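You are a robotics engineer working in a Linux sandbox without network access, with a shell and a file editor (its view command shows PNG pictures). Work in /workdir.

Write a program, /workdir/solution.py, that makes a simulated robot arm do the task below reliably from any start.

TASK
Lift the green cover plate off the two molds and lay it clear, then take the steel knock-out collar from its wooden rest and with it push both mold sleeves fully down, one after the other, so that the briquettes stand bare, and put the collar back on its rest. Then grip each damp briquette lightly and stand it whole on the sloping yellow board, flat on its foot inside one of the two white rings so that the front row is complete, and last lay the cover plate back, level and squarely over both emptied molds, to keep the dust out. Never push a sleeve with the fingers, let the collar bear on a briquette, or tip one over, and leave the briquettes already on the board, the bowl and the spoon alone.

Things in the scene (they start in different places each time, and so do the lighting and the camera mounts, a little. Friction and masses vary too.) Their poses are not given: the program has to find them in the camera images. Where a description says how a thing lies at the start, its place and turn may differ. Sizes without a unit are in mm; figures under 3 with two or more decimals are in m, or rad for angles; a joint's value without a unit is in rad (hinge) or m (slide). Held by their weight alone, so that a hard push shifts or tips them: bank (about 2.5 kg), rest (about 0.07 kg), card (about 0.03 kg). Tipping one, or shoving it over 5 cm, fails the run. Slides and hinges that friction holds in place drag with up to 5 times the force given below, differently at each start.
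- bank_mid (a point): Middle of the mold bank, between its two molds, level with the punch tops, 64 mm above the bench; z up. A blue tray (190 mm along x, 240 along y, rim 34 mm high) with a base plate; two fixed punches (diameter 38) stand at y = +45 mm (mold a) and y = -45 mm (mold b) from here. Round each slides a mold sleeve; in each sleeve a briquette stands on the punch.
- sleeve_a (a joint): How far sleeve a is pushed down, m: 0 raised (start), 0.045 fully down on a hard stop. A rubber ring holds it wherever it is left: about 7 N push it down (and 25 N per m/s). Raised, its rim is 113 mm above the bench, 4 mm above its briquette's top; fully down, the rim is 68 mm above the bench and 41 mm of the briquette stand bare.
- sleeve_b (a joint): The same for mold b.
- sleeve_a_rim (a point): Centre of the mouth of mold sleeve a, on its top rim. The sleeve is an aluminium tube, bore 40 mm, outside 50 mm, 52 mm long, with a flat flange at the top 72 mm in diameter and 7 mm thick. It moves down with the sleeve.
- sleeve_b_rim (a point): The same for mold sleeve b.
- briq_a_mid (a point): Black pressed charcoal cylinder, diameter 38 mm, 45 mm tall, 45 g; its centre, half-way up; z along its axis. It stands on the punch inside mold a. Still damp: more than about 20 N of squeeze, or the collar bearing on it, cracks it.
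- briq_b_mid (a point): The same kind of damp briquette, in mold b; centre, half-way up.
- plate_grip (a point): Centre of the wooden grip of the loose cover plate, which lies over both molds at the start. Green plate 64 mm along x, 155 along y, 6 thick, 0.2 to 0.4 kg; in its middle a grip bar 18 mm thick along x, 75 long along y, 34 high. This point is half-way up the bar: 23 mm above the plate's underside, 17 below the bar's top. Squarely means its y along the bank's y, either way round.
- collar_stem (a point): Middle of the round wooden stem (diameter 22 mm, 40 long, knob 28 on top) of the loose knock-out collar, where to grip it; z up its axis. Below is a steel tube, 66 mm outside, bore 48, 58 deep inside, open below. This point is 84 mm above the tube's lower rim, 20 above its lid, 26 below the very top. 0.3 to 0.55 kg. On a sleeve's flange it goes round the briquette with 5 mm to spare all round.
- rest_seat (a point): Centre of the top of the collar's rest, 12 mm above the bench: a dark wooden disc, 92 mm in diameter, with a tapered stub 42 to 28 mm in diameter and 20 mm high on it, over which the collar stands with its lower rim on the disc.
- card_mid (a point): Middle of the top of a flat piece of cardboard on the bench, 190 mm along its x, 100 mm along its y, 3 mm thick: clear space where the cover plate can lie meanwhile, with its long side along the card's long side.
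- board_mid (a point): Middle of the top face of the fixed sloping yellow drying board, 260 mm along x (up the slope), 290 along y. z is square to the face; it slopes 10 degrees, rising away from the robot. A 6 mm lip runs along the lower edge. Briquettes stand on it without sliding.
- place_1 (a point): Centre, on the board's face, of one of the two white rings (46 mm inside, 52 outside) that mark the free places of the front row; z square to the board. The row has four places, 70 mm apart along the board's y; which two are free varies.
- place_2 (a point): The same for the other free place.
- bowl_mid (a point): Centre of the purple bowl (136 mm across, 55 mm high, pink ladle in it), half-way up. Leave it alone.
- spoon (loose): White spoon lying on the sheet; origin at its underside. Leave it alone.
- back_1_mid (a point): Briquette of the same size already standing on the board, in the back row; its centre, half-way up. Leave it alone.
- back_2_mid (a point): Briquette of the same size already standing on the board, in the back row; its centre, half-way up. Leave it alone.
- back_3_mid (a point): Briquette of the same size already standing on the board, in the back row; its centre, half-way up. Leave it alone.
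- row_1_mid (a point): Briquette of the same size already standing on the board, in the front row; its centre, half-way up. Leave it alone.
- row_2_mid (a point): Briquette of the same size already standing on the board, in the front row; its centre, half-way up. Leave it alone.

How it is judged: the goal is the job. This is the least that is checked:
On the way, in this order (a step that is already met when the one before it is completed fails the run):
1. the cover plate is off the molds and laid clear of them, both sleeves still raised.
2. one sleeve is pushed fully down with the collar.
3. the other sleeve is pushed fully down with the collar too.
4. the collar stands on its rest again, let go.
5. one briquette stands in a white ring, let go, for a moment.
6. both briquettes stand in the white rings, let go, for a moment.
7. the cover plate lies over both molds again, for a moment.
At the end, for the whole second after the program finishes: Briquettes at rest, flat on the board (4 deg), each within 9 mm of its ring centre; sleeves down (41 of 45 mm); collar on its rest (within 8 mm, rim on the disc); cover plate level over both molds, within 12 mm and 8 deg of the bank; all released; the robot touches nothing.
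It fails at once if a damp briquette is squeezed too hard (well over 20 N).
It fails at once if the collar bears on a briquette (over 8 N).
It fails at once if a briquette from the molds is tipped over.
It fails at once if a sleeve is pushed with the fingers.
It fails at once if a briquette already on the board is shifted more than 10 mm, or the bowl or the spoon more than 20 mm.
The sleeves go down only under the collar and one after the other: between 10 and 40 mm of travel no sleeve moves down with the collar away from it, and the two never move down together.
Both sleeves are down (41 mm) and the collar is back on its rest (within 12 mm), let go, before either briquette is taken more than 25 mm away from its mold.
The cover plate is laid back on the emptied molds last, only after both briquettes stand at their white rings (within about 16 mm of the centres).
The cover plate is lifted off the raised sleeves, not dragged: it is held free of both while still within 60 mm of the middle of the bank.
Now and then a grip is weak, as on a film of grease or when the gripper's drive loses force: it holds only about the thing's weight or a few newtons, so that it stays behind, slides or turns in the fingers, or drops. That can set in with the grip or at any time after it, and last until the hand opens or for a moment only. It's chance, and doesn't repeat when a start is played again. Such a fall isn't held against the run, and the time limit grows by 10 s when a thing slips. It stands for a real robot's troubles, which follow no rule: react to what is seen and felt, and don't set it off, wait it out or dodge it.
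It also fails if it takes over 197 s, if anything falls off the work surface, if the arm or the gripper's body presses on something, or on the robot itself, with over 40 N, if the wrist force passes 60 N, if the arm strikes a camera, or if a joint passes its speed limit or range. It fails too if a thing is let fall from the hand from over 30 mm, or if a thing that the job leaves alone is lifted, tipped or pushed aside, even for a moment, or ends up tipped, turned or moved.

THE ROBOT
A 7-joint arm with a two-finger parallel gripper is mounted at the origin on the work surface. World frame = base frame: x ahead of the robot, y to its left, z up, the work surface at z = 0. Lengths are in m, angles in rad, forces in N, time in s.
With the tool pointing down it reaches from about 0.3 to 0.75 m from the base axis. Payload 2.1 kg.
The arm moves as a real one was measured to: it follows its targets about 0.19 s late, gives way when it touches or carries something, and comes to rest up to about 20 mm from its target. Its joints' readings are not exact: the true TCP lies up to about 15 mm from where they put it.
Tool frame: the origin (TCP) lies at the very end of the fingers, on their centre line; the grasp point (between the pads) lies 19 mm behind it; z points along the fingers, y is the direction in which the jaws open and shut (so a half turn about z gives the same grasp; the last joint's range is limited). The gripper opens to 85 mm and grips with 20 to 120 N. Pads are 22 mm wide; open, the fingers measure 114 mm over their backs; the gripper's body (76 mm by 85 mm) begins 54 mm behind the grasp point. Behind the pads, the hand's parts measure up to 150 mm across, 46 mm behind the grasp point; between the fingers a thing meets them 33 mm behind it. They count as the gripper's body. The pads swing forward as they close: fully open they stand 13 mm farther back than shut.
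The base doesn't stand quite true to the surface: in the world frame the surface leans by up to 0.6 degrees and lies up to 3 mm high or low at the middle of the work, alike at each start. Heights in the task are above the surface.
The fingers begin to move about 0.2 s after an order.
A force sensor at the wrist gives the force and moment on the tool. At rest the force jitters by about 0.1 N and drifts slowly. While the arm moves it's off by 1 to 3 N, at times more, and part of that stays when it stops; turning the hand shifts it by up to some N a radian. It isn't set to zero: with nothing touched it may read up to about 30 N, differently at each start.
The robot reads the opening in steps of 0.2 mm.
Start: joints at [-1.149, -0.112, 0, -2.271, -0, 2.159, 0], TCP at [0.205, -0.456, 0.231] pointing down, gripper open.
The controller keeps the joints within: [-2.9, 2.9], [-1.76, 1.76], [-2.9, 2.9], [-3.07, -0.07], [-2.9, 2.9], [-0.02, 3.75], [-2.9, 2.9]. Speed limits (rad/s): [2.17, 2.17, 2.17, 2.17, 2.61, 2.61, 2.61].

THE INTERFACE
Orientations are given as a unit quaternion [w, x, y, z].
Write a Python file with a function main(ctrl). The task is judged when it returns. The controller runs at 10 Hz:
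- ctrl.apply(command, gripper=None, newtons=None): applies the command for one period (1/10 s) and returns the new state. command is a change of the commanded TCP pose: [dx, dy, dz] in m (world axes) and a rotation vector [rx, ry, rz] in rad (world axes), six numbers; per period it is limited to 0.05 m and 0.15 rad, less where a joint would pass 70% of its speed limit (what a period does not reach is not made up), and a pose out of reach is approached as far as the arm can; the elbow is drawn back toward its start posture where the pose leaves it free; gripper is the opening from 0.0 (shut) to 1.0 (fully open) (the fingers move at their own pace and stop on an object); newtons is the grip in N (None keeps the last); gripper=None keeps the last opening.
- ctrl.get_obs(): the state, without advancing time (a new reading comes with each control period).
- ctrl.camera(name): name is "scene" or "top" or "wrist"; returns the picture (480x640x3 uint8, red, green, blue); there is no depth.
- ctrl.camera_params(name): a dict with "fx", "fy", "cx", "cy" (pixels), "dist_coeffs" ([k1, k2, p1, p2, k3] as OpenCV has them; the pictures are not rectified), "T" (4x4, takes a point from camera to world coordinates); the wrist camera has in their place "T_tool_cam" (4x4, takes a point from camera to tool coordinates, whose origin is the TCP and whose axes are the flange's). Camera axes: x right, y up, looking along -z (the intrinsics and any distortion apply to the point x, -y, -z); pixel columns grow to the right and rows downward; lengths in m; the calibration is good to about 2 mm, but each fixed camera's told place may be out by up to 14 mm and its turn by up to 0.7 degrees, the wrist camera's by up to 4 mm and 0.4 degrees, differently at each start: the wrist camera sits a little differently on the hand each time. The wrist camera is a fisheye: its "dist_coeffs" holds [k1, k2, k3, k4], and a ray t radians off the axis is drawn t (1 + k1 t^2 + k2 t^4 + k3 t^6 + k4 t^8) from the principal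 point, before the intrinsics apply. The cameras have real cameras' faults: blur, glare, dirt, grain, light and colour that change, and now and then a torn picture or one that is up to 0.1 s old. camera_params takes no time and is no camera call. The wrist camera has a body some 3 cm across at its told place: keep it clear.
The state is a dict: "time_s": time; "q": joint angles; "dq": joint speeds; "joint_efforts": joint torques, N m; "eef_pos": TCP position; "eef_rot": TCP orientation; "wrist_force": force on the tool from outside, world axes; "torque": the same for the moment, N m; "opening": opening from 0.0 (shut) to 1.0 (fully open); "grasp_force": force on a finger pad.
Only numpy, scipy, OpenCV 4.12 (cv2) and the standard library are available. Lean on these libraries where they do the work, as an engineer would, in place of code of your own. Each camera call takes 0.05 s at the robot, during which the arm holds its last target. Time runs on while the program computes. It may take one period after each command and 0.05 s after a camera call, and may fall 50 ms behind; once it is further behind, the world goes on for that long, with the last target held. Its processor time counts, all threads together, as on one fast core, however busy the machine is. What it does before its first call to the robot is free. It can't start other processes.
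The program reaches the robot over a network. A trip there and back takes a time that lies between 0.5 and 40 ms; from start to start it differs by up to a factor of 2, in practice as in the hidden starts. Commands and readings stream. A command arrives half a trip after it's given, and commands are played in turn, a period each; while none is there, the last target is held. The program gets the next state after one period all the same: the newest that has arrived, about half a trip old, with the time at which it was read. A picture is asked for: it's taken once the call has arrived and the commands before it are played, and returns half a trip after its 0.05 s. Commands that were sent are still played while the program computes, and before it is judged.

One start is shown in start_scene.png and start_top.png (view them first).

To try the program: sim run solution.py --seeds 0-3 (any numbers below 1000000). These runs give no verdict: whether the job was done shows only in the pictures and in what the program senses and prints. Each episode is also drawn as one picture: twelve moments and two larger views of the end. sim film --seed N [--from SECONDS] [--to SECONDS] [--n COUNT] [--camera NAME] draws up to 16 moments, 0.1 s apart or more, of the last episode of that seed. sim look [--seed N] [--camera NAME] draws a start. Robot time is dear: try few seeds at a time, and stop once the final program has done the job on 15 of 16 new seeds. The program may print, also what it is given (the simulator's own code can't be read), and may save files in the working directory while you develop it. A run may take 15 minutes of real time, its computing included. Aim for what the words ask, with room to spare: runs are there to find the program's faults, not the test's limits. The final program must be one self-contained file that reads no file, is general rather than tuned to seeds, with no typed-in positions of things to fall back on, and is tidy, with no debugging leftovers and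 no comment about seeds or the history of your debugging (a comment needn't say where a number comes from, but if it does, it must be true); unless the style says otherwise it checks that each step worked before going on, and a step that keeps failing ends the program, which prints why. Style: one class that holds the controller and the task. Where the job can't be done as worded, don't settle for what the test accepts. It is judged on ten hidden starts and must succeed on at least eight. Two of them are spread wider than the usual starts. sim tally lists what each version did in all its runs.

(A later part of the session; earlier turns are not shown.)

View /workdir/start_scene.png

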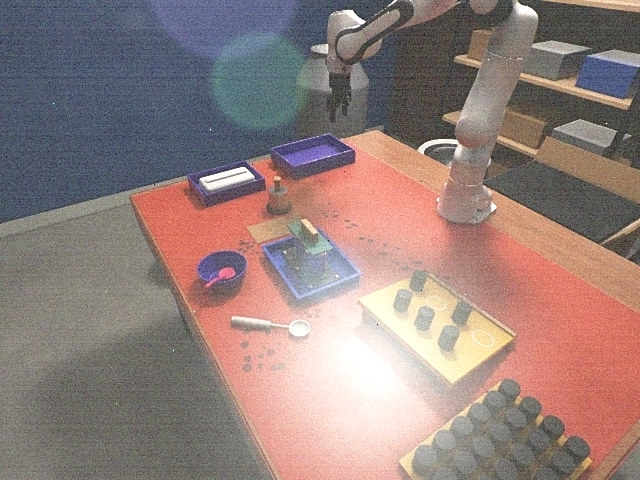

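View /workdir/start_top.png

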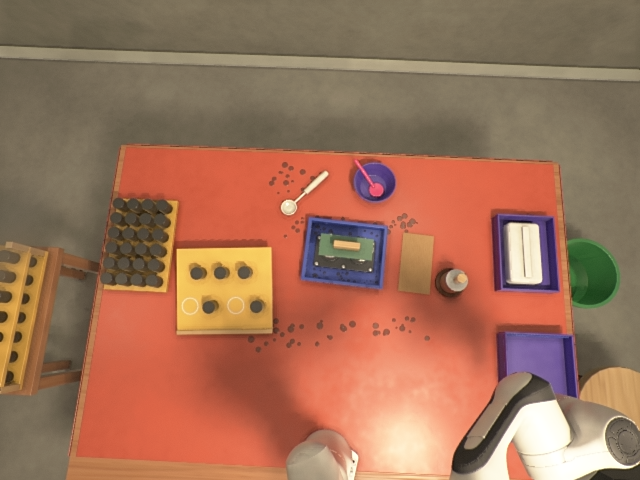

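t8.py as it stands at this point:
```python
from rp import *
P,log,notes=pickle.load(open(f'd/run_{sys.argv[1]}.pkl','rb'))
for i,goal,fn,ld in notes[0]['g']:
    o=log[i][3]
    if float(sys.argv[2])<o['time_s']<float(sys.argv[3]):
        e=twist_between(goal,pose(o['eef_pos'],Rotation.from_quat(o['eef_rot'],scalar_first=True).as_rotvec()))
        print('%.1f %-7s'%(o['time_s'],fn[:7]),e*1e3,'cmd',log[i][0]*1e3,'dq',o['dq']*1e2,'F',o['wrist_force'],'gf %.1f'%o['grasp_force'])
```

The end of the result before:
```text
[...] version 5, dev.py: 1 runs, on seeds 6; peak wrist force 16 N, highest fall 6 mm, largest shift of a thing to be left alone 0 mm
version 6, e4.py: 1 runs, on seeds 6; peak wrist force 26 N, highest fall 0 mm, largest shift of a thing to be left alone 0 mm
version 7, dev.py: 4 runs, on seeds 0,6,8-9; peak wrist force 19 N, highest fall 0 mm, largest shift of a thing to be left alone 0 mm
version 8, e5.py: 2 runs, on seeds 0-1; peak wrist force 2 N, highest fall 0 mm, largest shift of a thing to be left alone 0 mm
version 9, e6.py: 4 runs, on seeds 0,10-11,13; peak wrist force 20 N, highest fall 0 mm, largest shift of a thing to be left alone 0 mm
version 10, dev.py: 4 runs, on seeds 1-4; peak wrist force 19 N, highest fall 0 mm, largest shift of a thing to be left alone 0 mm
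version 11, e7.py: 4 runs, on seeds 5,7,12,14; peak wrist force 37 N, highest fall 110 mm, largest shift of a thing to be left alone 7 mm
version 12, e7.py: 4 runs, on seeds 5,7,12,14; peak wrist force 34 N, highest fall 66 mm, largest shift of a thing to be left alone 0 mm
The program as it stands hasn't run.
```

```bash
cd /workdir && sed -n 318,352p p2.py; ls -t pics | head; python3 t8.py 0.3754_0.0265 44 58 | head -150; cat t8.py
```

View /workdir/pics/film_46_5.png

```text
        require(self.state["grasp_force"] > WEAK * newtons, f"the grip on the {name} is weak")
        self.load = SimpleNamespace(name=name, parts=parts, pose=inv(self.tool) @ frame, width=width,
                                    weight=weight, newtons=newtons, order=None, last_felt=frame)

    def lift_off(self, height, speed):
        """Lift the held thing a little, and put it back if the grip has weakened meanwhile."""
        start, name = self.path[-1], self.load.name
        self.move(raised(start, height), speed=speed)
        if self.state["grasp_force"] < WEAK * self.load.newtons:
            self.move(start, speed=speed / 2, within=.002)
            self.release(self.load.width + .016)
            raise RuntimeError(f"the grip on the {name} weakened")

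    def release(self, width):
        """Let what is underneath take the held thing's weight, and open. Returns where it stands."""
        frame, self.load = self.tool @ self.load.pose, None
        self.step(self.path[-1], gain=0)
        self.open_to(width)
        return frame

    # ------------------------------------------------------------ finding the things

    def survey(self):
        """Find everything roughly from above."""
        pictures = [self.ctrl.camera("top") for _ in range(3)]
        view = make_view(pictures, self.lens["top"], np.array(self.lens["top"]["T"]), np.eye(4))
        red, green, blue = np.moveaxis(view.picture / (view.picture.sum(axis=2, keepdims=True) + 30), 2, 0)
        allowed = (distance_from(at()) > .25) & (distance_from(at()) < .85)

        def find(name, image, height, part, yaws, where):
            image = plan(view, image, height)
            frame, score = best_cell([contrast(image, part, yaw) for yaw in yaws], yaws, where)
            require(score > .3, f"the top camera does not show the {name}")
            return frame

film_46_14.png
film_46_12.png
film_46_7.png
film_46_5.png
film_42_14.png
film_42_12.png
film_42_7.png
film_42_5.png
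film_38_4.png
film_38_3.png
44.0 move    [ 0.3 -0.1 -2.3 -0.5 -0.8 -0.4] cmd [-0.2 -0.3  0.5 -2.5  0.5 -1.3] dq [ 0.1 -2.5  0.   1.1 -0.1 -3.6  0. ] F [ 4.3  3.3 -5.9] gf 30.5
44.1 move    [ 0.2 -0.1 -5.8 -0.6 -0.9 -0.3] cmd [-0.   0.   4.9  0.3 -0.   0.3] dq [ 0.1 -1.6 -0.   0.8  0.  -2.7  0. ] F [ 4.6  3.1 -6. ] gf 30.5
44.2 move    [ -0.1   0.1 -13.4  -0.4   0.4  -0.2] cmd [ 0.   0.2  9.2  1.3 -0.2  1. ] dq [ 0.2 -1.8 -0.1  4.4  0.  -8.1  0.1] F [ 4.2  3.4 -6.5] gf 30.5
44.3 move    [ -0.2   0.1 -14.2  -0.1   2.8  -0.2] cmd [-0.   0.1  4.9  0.8 -0.2  0.5] dq [  0.1  -4.1  -0.1   9.7   0.  -15.2   0. ] F [ 4.8  3.3 -6.4] gf 30.5
44.4 move    [-0.7  6.5 -7.6 -0.3  2.9 -0.4] cmd [ 0.9 -6.1  0.   5.1 -1.1  7. ] dq [ -0.1  -6.4  -0.4   9.    0.5 -13.6  -2. ] F [ 4.9  3.7 -6. ] gf 30.5
44.5 move    [-2.3 21.8 -1.6  0.7  0.3  3.4] cmd [  5.3 -16.8  -3.3   2.2   1.   -0.3] dq [  0.   -2.9  -5.4   7.9   4.7  -8.4 -12.8] F [ 4.4  4.3 -5.3] gf 30.5
44.6 move    [-4.6 37.   1.9  1.2 -1.5  7.7] cmd [  2.6 -21.4   0.2  -0.   -0.2  -0.2] dq [ -3.8   2.6 -12.5  10.3   4.7  -6.5 -21.2] F [ 4.3  4.6 -5.7] gf 30.5
44.7 move    [-7.4 44.5  3.8  0.6 -1.6 10. ] cmd [  2.7 -21.4  -0.1  -0.1  -0.1  -0.5] dq [-16.7  11.5 -11.4  20.6   4.   -9.3 -30.2] F [ 4.8  5.1 -5.6] gf 30.5
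44.8 move    [-9.  40.2  4.7  0.3 -1.2  9.8] cmd [  2.2 -16.7  -0.3  -0.1  -0.2  -0.7] dq [-25.2  20.2  -9.8  30.9   4.5 -10.7 -34.4] F [ 4.2  3.  -5.6] gf 30.5
44.9 move    [-8.9 23.9  4.3  0.4 -1.3  7.2] cmd [ 1.2 -6.9 -0.4 -0.1 -0.4 -0.7] dq [-25.6  24.2  -6.6  34.    3.8  -9.5 -29.7] F [ 3.6  3.2 -4.8] gf 30.5
45.0 move    [-7.3  5.8  6.7  0.6 -1.7  3.6] cmd [ 0.5 -0.2 -4.3 -0.2 -0.4 -0.5] dq [-17.6  20.8  -2.   26.1   2.1  -4.8 -16.8] F [ 4.2  1.5 -4.7] gf 30.5
45.1 move    [-5.5 -3.1 11.   0.8 -1.7  0.7] cmd [  5.2  -4.   -8.7 -22.9 -18.3  -9.5] dq [-4.7 14.1  0.1 11.7  0.1 -0.  -1.1] F [ 4.5  1.3 -4.9] gf 30.5
45.2 move    [-4.3 -3.6  9.9  1.7  1.9  0.7] cmd [  0.1  -0.6  -3.9  -7.7   2.7 -12.2] dq [2.6 9.4 0.  0.  0.1 7.9 0.1] F [ 4.9  2.8 -5.9] gf 30.5
45.3 settle  [-2.8 -1.7  4.4  2.   3.7  4.1] cmd [-3.1  2.6 -1.4  3.  -0.5 -0.8] dq [ 3.7  8.5  0.   0.1  0.   6.6 -0. ] F [ 4.9  2.9 -6. ] gf 30.5
45.4 settle  [-1.6  0.2  0.3  2.3  5.3  7.3] cmd [ 1.4  1.3  0.1  5.8 -2.9 -2.4] dq [2.6 4.7 0.2 0.1 0.1 3.8 0.5] F [ 4.6  3.1 -6.4] gf 30.5
45.5 settle  [-0.9  1.3 -1.4  2.3  5.5  8.3] cmd [-0.3  0.9  1.   3.1 -2.5 -2.4] dq [ 0.9  0.9 -0.  -0.   0.   1.2  1.1] F [ 4.7  3.3 -6.3] gf 30.5
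45.6 settle  [-0.5  1.5 -1.4  2.   4.6  7.5] cmd [-2.   0.6  2.7 -0.1 -1.9 -1.7] dq [ 0.   0.1 -0.  -0.1 -0.1  1.4  1.2] F [ 4.5  2.7 -6. ] gf 30.5
45.7 settle  [-0.2  1.3 -1.3  1.6  3.4  6.2] cmd [ 0.1 -0.5  0.3 -1.6 -0.5 -1.2] dq [ 0.  -0.1 -0.1 -0.1 -0.1  0.8  1.5] F [ 4.8  2.9 -6. ] gf 30.5
45.8 settle  [ 0.1  1.2 -1.2  1.2  2.3  4.7] cmd [-0.6 -0.3  0.4 -0.6  1.8 -1. ] dq [ 0.  -0.  -0.   0.1  0.   0.5  1.4] F [ 4.7  3.2 -5.7] gf 30.5
45.9 settle  [ 0.1  1.2 -1.2  1.2  2.3  3.5] cmd [-1.  -0.2  0.5  0.6  3.6  2.4] dq [-0.  -0.  -0.   0.  -0.1 -0.   0.6] F [ 4.4  3.1 -5.7] gf 30.5
46.0 settle  [ 0.1  1.2 -1.2  1.2  2.2  3.4] cmd [-0.1 -0.4  0.3 -0.1  0.   3.2] dq [-0.2 -0.1  0.1  0.2  0.   0.  -0. ] F [ 4.5  3.2 -5.6] gf 30.5
46.1 settle  [ 0.1  1.3 -1.2  1.2  2.2  3.4] cmd [-0.1 -0.2  0.2 -0.3 -0.4 -0.5] dq [ 0.   0.  -0.1  0.  -0.  -0.   0. ] F [ 4.6  3.  -5.7] gf 30.5
46.2 settle  [ 0.1  1.2 -1.1  1.2  2.1  3.4] cmd [-0.  -0.2  0.2  0.1 -0.4 -0.6] dq [ 0.  -0.1  0.1 -0.1 -0.1  0.1  0. ] F [ 4.7  3.  -5.7] gf 30.5
46.3 settle  [ 0.2  1.2 -1.   1.1  2.   3.4] cmd [-0.  -0.3  0.2 -0.3 -0.4 -0.7] dq [-0.1 -0.3 -0.  -0.  -0.   0.   0. ] F [ 4.7  3.1 -5.8] gf 30.5
46.4 settle  [ 0.2  1.2 -0.7  1.1  1.6  3.4] cmd [-0.  -0.2  0.2 -0.2 -0.5 -0.6] dq [ 0.1 -0.5  0.1 -0.   0.1  0.1 -0. ] F [ 4.6  2.9 -5.8] gf 30.5
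46.5 settle  [ 0.3  1.2 -0.5  0.9  1.3  3.4] cmd [-0.  -0.2  0.1 -0.2 -0.4 -0.7] dq [-0.  -0.4 -0.   0.1 -0.  -0.  -0. ] F [ 4.6  3.1 -5.9] gf 30.5
47.1 move    [-0.3  1.3  1.5  1.   1.2  4.6] cmd [ 6.3 -1.9 -4.9 -2.6 -6.3 -5.8] dq [ 0.  -0.  -0.2 -0.   0.  -0.1 -0. ] F [ 4.5  3.2 -6.1] gf 30.5
47.2 move    [-0.6  1.4  3.1  0.8  0.5  4.1] cmd [ 1.6 -0.4 -1.1 -0.3 -0.9 -4.8] dq [ 0.  -0.   0.   0.1  0.1  3.   3.3] F [ 4.3  3.3 -6.2] gf 30.5
47.3 settle  [ 0.1  1.1  3.2  0.  -2.   0.3] cmd [-0.2 -0.6 -0.  -1.   0.4  4.2] dq [-0.2  0.   0.  -0.1  0.1  2.1  2.8] F [ 4.8  3.  -5.8] gf 30.5
47.4 settle  [ 0.4  1.   3.3 -0.4 -3.2 -0.4] cmd [-0.3 -0.8 -0.3 -0.   0.6 12.2] dq [-0.1  0.3 -0.   0.2 -0.   0.5 -0.1] F [ 4.9  3.  -5.8] gf 30.5
47.5 settle  [ 0.4  0.9  3.1 -0.3 -3.1 -0.5] cmd [-1.1  0.1 -0.4  2.2  5.   2.5] dq [-0.2  0.4  0.1 -0.1 -0.   0.   0.1] F [ 4.9  3.3 -5.9] gf 30.5
47.6 settle  [ 0.2  0.7  2.8 -0.2 -2.6 -1. ] cmd [-0.2 -0.1 -0.6  0.3  1.2  0.1] dq [-0.6  0.6  0.   0.   0.1 -0.1 -0. ] F [ 4.9  3.  -5.8] gf 30.5
47.7 settle  [ 0.   0.4  2.3  0.  -1.9 -1.5] cmd [-0.1 -0.2 -0.6 -0.3  0.8  0.1] dq [-0.5  0.9  0.   0.  -0.2  0.1 -0. ] F [ 4.9  3.2 -5.9] gf 30.5
47.8 settle  [-0.2  0.2  1.6  0.3 -1.  -1.9] cmd [-0.  -0.2 -0.5 -0.5  0.5  0.2] dq [-0.4  0.9 -0.1 -0.1 -0.  -0.   0.1] F [ 4.8  3.1 -5.7] gf 30.5
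47.9 settle  [-0.4  0.   1.   0.6 -0.1 -2.1] cmd [ 0.  -0.1 -0.3 -0.2  0.3  0.3] dq [-0.2  0.9  0.1  0.  -0.1  0.   0. ] F [ 4.8  3.3 -5.8] gf 30.5
48.0 settle  [-0.5  0.   0.5  0.8  0.7 -2.2] cmd [ 0.1 -0.  -0.2 -0.2  0.   0.5] dq [ 0.   0.6 -0.   0.1 -0.   0.1  0.1] F [ 4.8  3.3 -5.7] gf 30.5
48.1 settle  [-0.6  0.   0.1  0.9  1.2 -2.2] cmd [-0.2  0.2  0.2  0.2 -0.3  0.6] dq [ 0.   0.3  0.1  0.2 -0.   0.1  0.1] F [ 4.7  3.2 -6. ] gf 30.5
48.2 touch   [-0.6  0.1  1.4  1.   1.4 -2.2] cmd [-0.3  0.1 -2.7 -1.5 -5.   0.4] dq [-0.1  0.  -0.   0.  -0.  -0.1  0. ] F [ 4.7  3.2 -6. ] gf 30.5
48.3 touch   [-0.3 -0.   2.6  0.7  0.4 -2.1] cmd [-0.9  0.3 -1.8  0.2 -0.1  0.4] dq [ 0.   1.  -0.1  0.1  0.   3.3  0. ] F [ 4.6  3.3 -5.9] gf 30.5
48.4 touch   [ 0.4 -0.2  3.2  0.2 -1.2 -2.1] cmd [ 0.1  0.1 -1.4  0.3 -0.2  0.3] dq [-0.3  2.1  0.4  0.   0.   3.2 -0.1] F [ 4.5  3.2 -5.8] gf 30.5
48.5 touch   [ 0.9 -0.3  3.2  0.1 -1.9 -2.1] cmd [-0.1 -0.1 -1.4 -0.7  0.4  0.1] dq [-0.5  2.6  0.6 -0.   0.1  3.   0.1] F [ 4.7  3.2 -5.8] gf 30.5
48.6 touch   [ 1.2 -0.4  3.   0.2 -1.9 -2. ] cmd [-0.2 -0.2 -1.5 -1.4  0.7 -0. ] dq [-0.2  2.7  0.1 -0.3  0.1  2.7  0. ] F [ 4.7  3.3 -5.8] gf 30.5
48.7 touch   [ 1.4 -0.4  2.7  0.2 -1.6 -2. ] cmd [-0.3  0.1 -1.3  0.   0.3  0.3] dq [-0.   2.1 -0.1 -1.  -0.   2.8  0.2] F [ 4.9  3.4 -5.7] gf 30.5
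48.8 touch   [ 1.4 -0.4  2.6  0.2 -1.4 -2. ] cmd [-1.2  0.5 -0.3  0.6 -0.2  0.5] dq [-0.1  1.2  0.1 -1.9 -0.   2.8  0.1] F [ 4.6  3.3 -5.6] gf 30.5
48.9 touch   [ 1.1 -0.3  2.7  0.4 -1.2 -1.9] cmd [-0.5  0.2 -1.1  0.1  0.1  0.4] dq [-0.3  0.1  0.3 -2.9 -0.   2.7 -0. ] F [ 4.8  3.2 -5.8] gf 30.5
49.0 touch   [ 0.8 -0.1  3.1  0.7 -1.1 -1.9] cmd [ 0.8 -0.4 -2.5 -0.6  0.7  0.1] dq [-0.2 -0.6  0.6 -1.1  0.5  2.2  0.1] F [ 3.7  4.1 -1.9] gf 30.5
49.1 touch   [ 1.2  0.   4.5  0.4 -2.6 -1.6] cmd [ 0.2 -0.2 -1.8 -0.8  0.5  0.1] dq [-0.   0.1  0.3 -0.6  0.2  3.3 -0.4] F [ 5.3  3.5 -4.9] gf 30.5
49.2 touch   [ 1.6  0.   5.8 -0.1 -4.1 -1.5] cmd [-0.2  0.  -1.6  0.1  0.3  0.3] dq [ 0.1  0.1  0.1 -0.4  0.3  2.8 -0.4] F [ 5.3  3.6 -4. ] gf 30.5
49.3 touch   [ 1.9  0.   7.1 -0.4 -5.5 -1.3] cmd [-0.2  0.1 -1.8  0.5  0.4  0.5] dq [ 0.  -0.1  0.2 -0.4 -0.3  0.9  0.2] F [ 4.1  3.7 -2.2] gf 30.6
49.4 touch   [ 2.1  0.1  8.4 -0.6 -6.2 -1.1] cmd [-0.3 -0.1 -2.  -0.2  0.9  0. ] dq [ 0.1  0.1  0.1 -0.3  0.4  1.6 -0.1] F [ 4.1  3.9 -1.5] gf 30.6
49.5 touch   [ 2.2  0.  -0.  -0.6 -6.3 -1.1] cmd [-7.5  2.5 13.5  7.  22.1 -0.4] dq [ 0.   0.1  0.2 -0.   0.   0.1  0. ] F [ 3.8  4.  -0.4] gf 30.6
49.6 touch   [ 2.2 -0.   0.1 -0.7 -6.6 -1.2] cmd [ 0.2 -0.1  0.1 -0.2  0.  -0.1] dq [-0.1 -0.2  0.   0.   0.1 -0.1  0. ] F [ 4.5  3.6 -3.6] gf 30.6
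49.7 push_sl [ 2.2 -0.1  3.1 -0.7 -6.6 -1.3] cmd [ 1.7 -0.7 -7.4  0.6  2.8  0.3] dq [-0.   0.   0.1  0.1  0.  -0.   0.1] F [ 4.5  3.6 -3.6] gf 30.6
49.8 push_sl [ 2.1 -0.   6.1 -0.6 -6.5 -1.3] cmd [  4.9  -1.8  -3.8  -7.7 -22.6   0.5] dq [-0.1 -0.1  0.1 -0.1  0.  -0.1 -0.1] F [ 4.4  3.7 -2.9] gf 30.6
49.9 push_sl [ 2.1  0.   9.  -0.5 -6.4 -1.3] cmd [-0.3 -0.1 -3.  -0.2  1.   0.2] dq [-0.1 -0.1  0.2 -0.1  0.   0.1 -0. ] F [ 4.3  3.8 -1.5] gf 30.6
50.0 push_sl [ 2.   0.2 11.9 -0.4 -6.2 -1.2] cmd [-1.   0.1 -3.   0.8  4.4  0.2] dq [ 0.   0.1  0.2 -0.2 -0.3  0.1  0.1] F [4.2 3.9 0. ] gf 30.6
50.1 push_sl [ 1.9  0.3 14.8 -0.5 -5.9 -0.9] cmd [-1.   0.2 -3.   1.2  4.2  0.2] dq [ 0.  -0.   0.1 -0.2 -0.2  0.1 -0. ] F [4.  4.1 1.7] gf 30.7
50.2 push_sl [ 1.8  0.4 17.7 -0.6 -5.7 -0.6] cmd [-0.9  0.3 -3.   1.7  4.  -0.1] dq [-0.   0.   0.1 -0.3 -0.2  0.2 -0. ] F [4.2 4.1 3.2] gf 30.7
50.3 push_sl [ 1.8  0.4 20.6 -0.6 -5.6 -0.6] cmd [-0.9  0.3 -3.   1.9  4.  -0. ] dq [-0.  -0.1  0.1 -0.3 -0.   0.  -0. ] F [4.4 3.9 4. ] gf 30.7
50.4 push_sl [ 1.6  0.5 23.3 -0.4 -5.5 -0.6] cmd [-1.   0.2 -3.   1.4  4.1  0.2] dq [-0.4  0.1  0.4 -1.3  0.   1.7  0. ] F [5.7 3.8 4.1] gf 30.7
50.5 push_sl [ 1.6  0.5 25.4 -0.3 -5.5 -0.7] cmd [-0.9 -0.  -3.   0.2  4.2 -0.1] dq [-0.4  1.5  0.4 -1.1  0.   2.1  0. ] F [6.1 3.7 4.4] gf 30.7
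50.6 push_sl [ 1.5  0.6 26.7 -0.1 -4.6 -0.7] cmd [-0.8 -0.  -3.   0.1  3.4  0. ] dq [ 0.1  3.   0.1 -0.8 -0.1  2.3  0.1] F [6.2 3.9 4.6] gf 30.7
50.7 push_sl [ 1.4  0.6 27.1  0.1 -3.  -0.4] cmd [-0.5  0.1 -3.   1.1  1.9  0.3] dq [ 0.   4.   0.1 -0.6 -0.2  3.  -0. ] F [6.4 3.6 4.4] gf 30.7
50.8 push_sl [ 1.3  0.6 27.2  0.4 -1.4 -0.3] cmd [-0.3  0.2 -3.   1.4  0.5 -0.2] dq [-0.1  4.3 -0.1 -1.3  0.   4.  -0.2] F [6.8 3.9 5.3] gf 30.7
50.9 push_sl [ 1.3  0.7 27.1  0.8 -0.3 -0.3] cmd [-0.2  0.1 -3.   1.  -0.1  0. ] dq [-0.3  3.9  0.4 -1.9 -0.   5.1 -0.1] F [6.6 3.8 4.5] gf 30.7
51.0 push_sl [ 1.3  0.7 26.9  1.1  0.2 -0.3] cmd [-0.2 -0.2 -3.  -0.6 -0.   0. ] dq [-0.4  3.5  0.6 -2.6 -0.1  6.2  0. ] F [6.6 3.7 4.4] gf 30.7
51.1 push_sl [ 1.3  0.7 26.8  1.2  0.2 -0.2] cmd [-0.2 -0.3 -3.  -1.4  0.1 -0.3] dq [-0.3  3.1  0.2 -3.2 -0.1  6.5  0. ] F [6.7 4.2 4.8] gf 30.7
51.2 push_sl [ 1.3  0.8 26.8  1.  -0.1 -0.2] cmd [-0.2 -0.2 -3.  -0.5 -0.1 -0.1] dq [ 0.   3.1 -0.  -3.4  0.1  6.8  0.1] F [6.9 3.9 4.7] gf 30.7
51.3 push_sl [ 1.3  0.8 26.8  0.9 -0.5 -0.1] cmd [-0.2  0.  -3.   0.7 -0.4  0.2] dq [ 0.   3.  -0.  -3.3  0.   6.7 -0. ] F [6.9 3.9 5. ] gf 30.7
51.4 push_sl [ 1.3  0.8 26.8  0.7 -0.9 -0.1] cmd [-0.2 -0.  -3.   0.5 -0.1  0.3] dq [-0.   3.2  0.  -3.2 -0.   6.7 -0. ] F [7.  3.4 4.4] gf 30.7
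51.5 push_sl [ 1.2  0.8 26.8  0.6 -1.3 -0.1] cmd [-0.2 -0.1 -3.   0.3 -0.   0.2] dq [-0.4  3.1  0.4 -3.1  0.1  6.5 -0.1] F [7.2 3.7 4.4] gf 30.7
51.6 push_sl [ 1.2  0.8 26.9  0.6 -1.5 -0.2] cmd [-0.3 -0.2 -3.  -0.6  0.4 -0.3] dq [-0.4  3.2  0.3 -3.  -0.   6.3  0. ] F [7.3 3.5 4.5] gf 30.7
51.7 push_sl [ 1.1  0.8 25.4  0.6 -1.6 -0.2] cmd [-0.3 -0.2 -1.5 -0.9  0.5 -0.2] dq [-0.1  3.3 -0.1 -2.5 -0.1  5.8 -0. ] F [7.2 4.1 4.8] gf 30.7
51.8 push_sl [ 1.   0.8 24.2  0.6 -1.3 -0.3] cmd [-0.2 -0.  -1.5  0.4  0.1  0. ] dq [-0.2  3.   0.  -1.8 -0.1  4.2  0. ] F [7.2 4.  4.4] gf 30.7
51.9 push_sl [ 0.8  0.7 23.6  0.7 -0.9 -0.4] cmd [-0.2 -0.  -1.5  0.4  0.4  0.1] dq [-0.3  2.2  0.1 -1.3  0.1  3.2 -0.1] F [7.2 4.1 4.4] gf 30.7
52.0 push_sl [ 0.6  0.7 23.4  0.8 -0.4 -0.5] cmd [ 0.  -0.1 -1.5 -0.2 -0.6  0.1] dq [-0.2  1.7 -0.1 -1.3  0.   2.9  0. ] F [7.3 3.8 4.2] gf 30.7
52.1 push_sl [ 0.5  0.6 23.5  0.8 -0.4 -0.7] cmd [-0.  -0.1 -1.5 -0.  -0.2  0.1] dq [-0.3  1.6  0.2 -1.5 -0.1  3.2  0.1] F [7.2 3.7 4.3] gf 30.7
52.2 push_sl [ 0.6  0.6 23.6  0.6 -1.1 -0.6] cmd [-0.1 -0.2 -1.5 -0.5  0.2  0. ] dq [-0.2  0.6  0.7  0.1 -0.6  5.2  0. ] F [7.5 4.6 6.6] gf 30.7
52.3 push_sl [ 1.1  0.9 25.   0.4 -2.7 -0.2] cmd [-0.2 -0.2 -1.5 -1.1  0.7 -0.2] dq [-0.  -0.   0.1 -0.6  0.1  1.6 -0.1] F [7.4 4.3 6.1] gf 30.7
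52.4 push_sl [ 1.3  0.9 26.5  0.2 -3.5 -0. ] cmd [-0.5  0.  -1.5  0.6  1.9  0.1] dq [-0.1 -0.   0.2 -0.1 -0.1  0.8 -0. ] F [7.1 4.6 6.9] gf 30.7
52.5 push_sl [ 1.3  1.  27.9  0.2 -3.7  0. ] cmd [-0.6 -0.  -1.5  0.5  2.1  0.1] dq [-0.1  0.   0.  -0.2  0.1  0.1 -0.1] F [7.1 4.5 7.7] gf 30.7
52.6 push_sl [ 1.3  1.  27.9  0.2 -3.6 -0. ] cmd [-0.5  0.1  0.   0.7  1.9  0.1] dq [-0.1 -0.1 -0.1 -0.  -0.  -0.  -0.1] F [7.3 4.5 8.1] gf 30.7
52.7 push_sl [ 1.3  0.9 23.9  0.2 -3.6 -0. ] cmd [-0.5  0.1  4.   0.8  1.9 -0.1] dq [ 0.  -0.  -0.2  0.  -0.1 -0.1  0. ] F [7.3 4.5 8.1] gf 30.7
52.8 push_sl [ 1.3  0.9 19.9  0.2 -3.6  0. ] cmd [-0.5  0.1  4.   0.7  1.9 -0.1] dq [-0.1  0.1 -0.   0.1 -0.  -0.1  0.1] F [7.3 4.6 8. ] gf 30.7
52.9 push_sl [ 1.4  0.9 16.   0.2 -3.7 -0. ] cmd [-0.1 -0.1  4.  -0.1  0.4 -0.2] dq [ 0.   0.  -0.2  0.  -0.  -0.  -0. ] F [7.  4.4 7.4] gf 30.7
53.0 push_sl [ 1.4  0.8 12.1  0.1 -3.8 -0.1] cmd [ 0.9 -0.4  4.  -1.2 -4.  -0. ] dq [-0.2 -0.1  0.1 -0.1 -0.  -0.2  0. ] F [6.9 4.6 5.7] gf 30.7
53.1 push_sl [ 1.4  0.6  8.2  0.1 -4.  -0.3] cmd [ 0.9 -0.4  4.  -1.9 -3.7 -0.3] dq [-0.2 -0.2 -0.   0.   0.1 -0.1 -0. ] F [6.3 4.5 3.8] gf 30.7
53.2 push_sl [ 1.4  0.3  4.4  0.  -4.2 -0.5] cmd [ 0.9 -0.4  4.  -1.6 -3.7 -0.1] dq [-0.4 -0.2 -0.1 -0.  -0.  -0.1 -0.1] F [6.  4.6 2. ] gf 30.7
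53.3 push_sl [ 1.4  0.1  0.6 -0.1 -4.4 -0.8] cmd [-4.3  1.3  8.   5.4 18.8 -0.4] dq [-0.3 -0.2 -0.  -0.1 -0.1 -0.3  0.1] F [5.3 4.5 0.3] gf 30.6
53.4 move    [-0.3 -0.1 -1.   0.3  0.6 -0.6] cmd [  3.4  -1.3   2.2  -5.1 -13.1   0.1] dq [ -1.2  -2.7  -0.1  -0.1  -3.1 -10.8  -0. ] F [ 5.8  3.4 -2.8] gf 30.6
53.5 move    [-1.7 -1.  -2.5  0.4  4.3 -1.4] cmd [ 1.5 -0.3  1.4 -0.  -0.4 -2.5] dq [-1.7  0.4 -0.1 -0.3 -1.8 -1.1  0.1] F [ 5.1  3.2 -5.3] gf 30.6
53.6 settle  [-3.1 -2.1 -2.9  0.2  8.  -2.3] cmd [  2.8  -0.3  -0.9  -2.6 -11.8  -2. ] dq [-1.6  0.  -0.  -0.   0.5 -0.6  0. ] F [ 3.7  3.4 -5.1] gf 30.5
53.7 settle  [-3.3 -2.8 -2.8  0.2  8.  -3.5] cmd [  3.6   0.1  -0.6  -1.1 -15.1  -1.3] dq [-0.6  0.3  0.3 -0.8  3.5  7.  -1.1] F [ 4.7  3.2 -6.4] gf 31.0
53.8 settle  [-3.4 -3.  -2.9  0.2  8.1 -3.7] cmd [ 0.8  1.   0.6  2.5 -2.4  1.4] dq [ 0.   0.4  0.5 -0.1  1.1  3.5 -0.9] F [ 5.6  3.3 -5.8] gf 31.2
53.9 settle  [-3.3 -2.8 -2.8  0.4  8.  -3.4] cmd [ 0.7  0.7  0.6  0.6 -1.8  0.9] dq [ 0.  -0.2  0.6 -0.6  1.   2.2  0. ] F [ 3.9  3.1 -4.4] gf 31.2
54.0 settle  [-3.2 -2.4 -2.8  0.7  7.9 -3. ] cmd [ 0.6  0.5  0.6 -0.5 -1.5  0.5] dq [ 0.  -0.   0.4 -0.  -0.1  0.1  0. ] F [ 4.6  2.9 -5.2] gf 31.3
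54.1 settle  [-3.  -2.1 -2.8  0.8  7.4 -2.5] cmd [ 0.6  0.3  0.6 -1.2 -1.2  0.4] dq [ 0.   0.   0.6 -0.1  0.   0.6  0. ] F [ 4.7  2.8 -5.3] gf 31.3
54.2 settle  [-2.7 -1.7 -2.8  0.9  6.7 -1.9] cmd [ 0.4  0.3  0.6 -0.8 -0.3  0.2] dq [-0.1 -0.2  0.8 -0.1 -0.1  0.5  0.1] F [ 4.7  3.  -5.4] gf 31.3
54.3 settle  [-2.4 -1.3 -2.7  1.1  6.2 -1.3] cmd [-0.   0.3  0.7 -0.9  1.3  0.1] dq [ 0.   0.   0.6 -0.   0.1  0.1  0.1] F [ 4.5  3.1 -5.4] gf 31.3
54.4 settle  [-2.3 -0.9 -2.7  1.4  6.1 -0.8] cmd [ 0.1  0.3  0.6 -0.2  0.6  0. ] dq [ 0.  -0.1  0.6  0.  -0.   0.1 -0.1] F [ 4.6  2.9 -5.3] gf 31.3
54.5 settle  [-2.1 -0.5 -2.6  1.7  5.9 -0.1] cmd [ 0.4  0.1  0.5 -0.9 -1.  -0. ] dq [ 0.  -0.   0.9 -0.  -0.  -0.2  0.1] F [ 4.6  3.2 -5.7] gf 31.3
54.6 settle  [-1.9  0.  -2.6  2.   5.7  0.5] cmd [ 0.4 -0.   0.5 -1.3 -0.9 -0.4] dq [-0.1 -0.1  0.7 -0.1 -0.  -0.1  0. ] F [ 4.7  3.1 -5.9] gf 31.3
54.7 settle  [-1.7  0.5 -2.5  2.3  5.5  1. ] cmd [ 0.4 -0.1  0.5 -1.2 -1.  -0.3] dq [-0.1 -0.1  0.5 -0.   0.1 -0.  -0. ] F [ 4.5  3.1 -6.4] gf 31.3
54.8 settle  [-1.5  0.7 -2.2  2.4  5.   1.4] cmd [ 0.3 -0.2  0.5 -0.9 -0.9 -0.2] dq [-0.1 -0.2  0.2  0.3  0.1  0.   0.1] F [ 4.5  3.1 -6.2] gf 31.3
54.9 settle  [-1.2  0.6 -1.8  2.1  4.1  1.4] cmd [ 0.1 -0.   0.4 -0.3 -1.  -0.2] dq [-0.  -0.4  0.   0.5 -0.  -0.  -0.1] F [ 4.6  3.1 -6. ] gf 31.3
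55.0 settle  [-1.   0.5 -1.2  1.8  3.3  1.4] cmd [-0.3  0.1  0.1  0.1 -0.9 -0.2] dq [ 0.1 -0.8  0.1  0.2 -0.   0.2  0. ] F [ 4.7  3.3 -6.1] gf 31.3
55.1 settle  [-0.9  0.5 -0.8  1.6  2.6  1.4] cmd [ 0.3 -0.1 -0.5 -0.1 -0.6 -0.2] dq [-0.  -0.6 -0.1  0.  -0.  -0.1 -0. ] F [ 4.8  3.3 -6.1] gf 31.3
55.2 settle  [-0.8  0.4 -0.6  1.5  2.3  1.4] cmd [ 0.8 -0.3 -0.7  0.  -0.5 -0.3] dq [ 0.1  0.1 -0.1  0.1  0.   0.4 -0. ] F [ 4.5  3.4 -6. ] gf 31.3
55.3 move    [-0.7  0.4 -1.2  1.4  2.1  1.4] cmd [-0.9  0.3  1.9  1.6  4.4 -0.3] dq [ 0.   0.  -0.   0.  -0.1 -0.3 -0. ] F [ 4.4  3.3 -6.1] gf 31.3
55.4 move    [-0.6  0.4 -2.9  1.4  1.9  1.4] cmd [-2.9  0.9  3.8  3.8 12.6 -0.3] dq [ 0.1 -0.   0.   0.8 -0.  -0.1 -0. ] F [ 4.2  3.3 -6.1] gf 31.3
55.5 move    [ 0.   0.1 -4.9  0.8  0.2  1.4] cmd [ 0.1 -0.1  2.9 -0.4 -0.3 -0.4] dq [-0.  -0.8  0.   2.  -0.  -0.2  0.1] F [ 4.9  3.4 -6.5] gf 31.3
55.6 move    [ 1.1 -0.3 -6.6 -0.3 -3.2  1.4] cmd [-0.  -0.1  3.7 -0.5  0.  -0.4] dq [-0.1 -2.3  0.   2.  -0.   0.   0.1] F [ 4.5  3.1 -6.1] gf 31.3
55.7 move    [ 2.4 -0.7 -8.  -1.6 -7.4  1.5] cmd [-0.3  0.   4.3 -0.3  0.7 -0.5] dq [ 0.1 -3.6  0.1  2.5 -0.1 -3.1 -0. ] F [ 4.7  3.3 -6.1] gf 31.3
55.8 move    [ 2.8 -0.8 -8.9 -2.  -8.7  1.4] cmd [-0.5  0.1  4.8 -0.1  1.5 -0.4] dq [ 0.  -4.8 -0.1  3.6 -0.  -8.3  0. ] F [ 4.4  3.1 -6.3] gf 31.3
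55.9 move    [ 2.6 -0.8 -9.4 -1.7 -8.1  1.4] cmd [-0.6  0.2  5.   0.2  1.7 -0.3] dq [ -0.   -5.9   0.1   4.1  -0.1 -11.2  -0.1] F [ 5.2  3.2 -6.4] gf 31.3
56.0 move    [ 2.2 -0.7 -9.5 -1.1 -6.7  1.3] cmd [-0.6  0.1  5.1 -0.2  1.7 -0.4] dq [  0.1  -6.5   0.1   4.5   0.  -12.5  -0. ] F [ 4.7  3.5 -5.7] gf 31.3
56.1 move    [ 1.7 -0.5 -9.2 -0.5 -5.2  1.3] cmd [-0.5  0.2  4.9 -0.1  1.4 -0.4] dq [  0.   -6.4   0.    4.7   0.  -12.4   0.1] F [ 4.6  3.4 -6.4] gf 31.3
56.2 move    [ 1.2 -0.4 -8.6 -0.  -3.9  1.2] cmd [-0.4  0.1  4.6 -0.2  1.  -0.4] dq [ -0.1  -6.2  -0.    4.4  -0.1 -11.9   0.1] F [ 4.8  3.5 -5.8] gf 31.3
56.3 move    [ 0.7 -0.3 -7.9  0.4 -2.9  1.1] cmd [-0.3  0.1  4.1 -0.3  0.8 -0.3] dq [  0.1  -5.6   0.    4.2  -0.2 -10.8   0. ] F [ 4.5  3.4 -5.9] gf 31.3
56.4 move    [ 0.4 -0.2 -6.9  0.7 -2.1  1.1] cmd [-0.2  0.   3.4 -0.5  0.6 -0.3] dq [-0.  -5.  -0.   4.  -0.1 -9.5  0. ] F [ 5.   3.6 -5.8] gf 31.3
56.5 move    [ 0.1 -0.1 -5.7  0.8 -1.6  1.2] cmd [-0.1  0.1  2.6 -0.3  0.4 -0.4] dq [ 0.1 -4.   0.1  3.6 -0.4 -8.1 -0. ] F [ 4.8  3.1 -6.2] gf 31.3
56.6 move    [-0.1 -0.2 -4.3  0.6 -1.2  1.3] cmd [-0.   0.1  1.7  0.3  0.1 -0.6] dq [-0.  -3.2 -0.1  3.1 -0.2 -6.3 -0. ] F [ 4.8  2.7 -5.6] gf 31.3
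56.7 move    [-0.1 -0.1 -2.5  0.7 -1.1  1.3] cmd [ 0.   0.2  0.6  0.7 -0.1 -0.4] dq [ 0.1 -2.1 -0.   2.1 -0.1 -4.1 -0. ] F [ 4.5  3.  -5.9] gf 31.3
56.8 move    [-0.2 -0.1 -5.6  0.7 -1.1  1.3] cmd [-0.   0.   4.7 -0.   0.  -0.1] dq [ 0.  -1.   0.   1.4 -0.  -3.2  0.1] F [ 4.5  3.  -6.1] gf 31.3
56.9 move    [ -0.3  -0.1 -12.8   1.1  -0.    1.3] cmd [-0.  -0.1  8.7 -0.4  0.2  0.2] dq [-0.1 -1.  -0.   4.9  0.  -7.8  0. ] F [ 4.5  3.3 -6.2] gf 31.3
57.0 move    [ -0.4  -0.  -13.6   1.8   2.1   1.2] cmd [-0.  -0.   4.6 -0.3  0.1 -0. ] dq [  0.1  -3.2  -0.1   9.8  -0.  -14.2   0.1] F [ 4.3  3.2 -6. ] gf 31.3
57.1 move    [ 6.4  2.1 -7.4  1.8  2.   1.1] cmd [-11.2  -0.8  -1.7   4.8  -0.6  20. ] dq [ -0.1  -6.7   0.1   5.8  -0.1 -10.    0.1] F [ 5.2  3.  -6. ] gf 31.3
57.2 move    [23.6  8.1 -2.1  0.8 -1.2  0.4] cmd [-12.   -6.9  -1.1  -3.  -24.6  -0.7] dq [ -1.2 -10.9   0.1  -7.2  -0.6   0.4  -0.1] F [ 5.6  3.5 -4.8] gf 31.3
57.3 move    [44.1 15.2  0.2  1.2 -0.6 -1.7] cmd [-25.7  -7.6   0.1   6.2  -2.   -1.1] dq [ -9.2 -24.1  -0.1 -35.4   0.1  10.6  -9.5] F [ 6.5  4.3 -5.8] gf 31.3
57.4 move    [62.6 19.5 -0.3  1.7  0.1 -1.3] cmd [-31.7 -10.6  -0.    0.5  -0.3   0.5] dq [-19.9 -41.7  -1.8 -66.6  -0.1  22.8 -23.3] F [ 6.6  4.8 -5.7] gf 31.3
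57.5 move    [74.5 19.2 -1.5  1.4  3.1 -0.6] cmd [-34.8 -11.7  -0.   -0.5  -0.3   0.6] dq [-25.9 -58.5  -9.4 -88.9  -0.   27.3 -35.8] F [ 6.4  5.8 -5.1] gf 31.3
57.6 move    [78.4 15.2 -1.7  0.7  7.2 -1. ] cmd [-35.1 -11.4   0.   -0.8  -0.7   0.5] dq [ -29.1  -71.1  -15.6 -100.7    0.    26.2  -44.4] F [ 6.9  3.4 -6.1] gf 31.3
57.7 move    [74.1  9.9 -0.6  1.3 11.1 -2.7] cmd [-32.5 -10.6   0.   -3.7  -0.    1.3] dq [ -30.1  -77.8  -19.4 -103.7   -0.1   22.6  -48. ] F [ 5.9  1.8 -6.3] gf 31.3
57.8 move    [62.8  5.3  1.3  3.9 12.7 -5.3] cmd [-28.  -10.6  -0.1 -15.6   5.5   5. ] dq [-28.3 -77.4 -20.4 -98.   -0.1  19.3 -46.5] F [ 2.8  1.3 -4.5] gf 31.3
57.9 move    [45.1  1.1  3.   3.5 13.5 -6.3] cmd [-18.2  -5.1  -0.3  -2.2  -0.4   1.1] dq [-24.6 -70.3 -17.4 -85.7 -12.1  16.9 -35.1] F [ 2.   1.5 -5.4] gf 31.3
58.0 move    [22.4 -2.5  4.1  0.8 13.6 -6.5] cmd [-6.6 -1.2 -0.4 -1.  -1.1  0.6] dq [-18.3 -56.5 -11.4 -67.4  -8.1  12.8 -24.8] F [ 2.2  1.2 -5.8] gf 31.3
from rp import *
P,log,notes=pickle.load(open(f'd/run_{sys.argv[1]}.pkl','rb'))
for i,goal,fn,ld in notes[0]['g']:
    o=log[i][3]
    if float(sys.argv[2])<o['time_s']<float(sys.argv[3]):
        e=twist_between(goal,pose(o['eef_pos'],Rotation.from_quat(o['eef_rot'],scalar_first=True).as_rotvec()))
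        print('%.1f %-7s'%(o['time_s'],fn[:7]),e*1e3,'cmd',log[i][0]*1e3,'dq',o['dq']*1e2,'F',o['wrist_force'],'gf %.1f'%o['grasp_force'])
```

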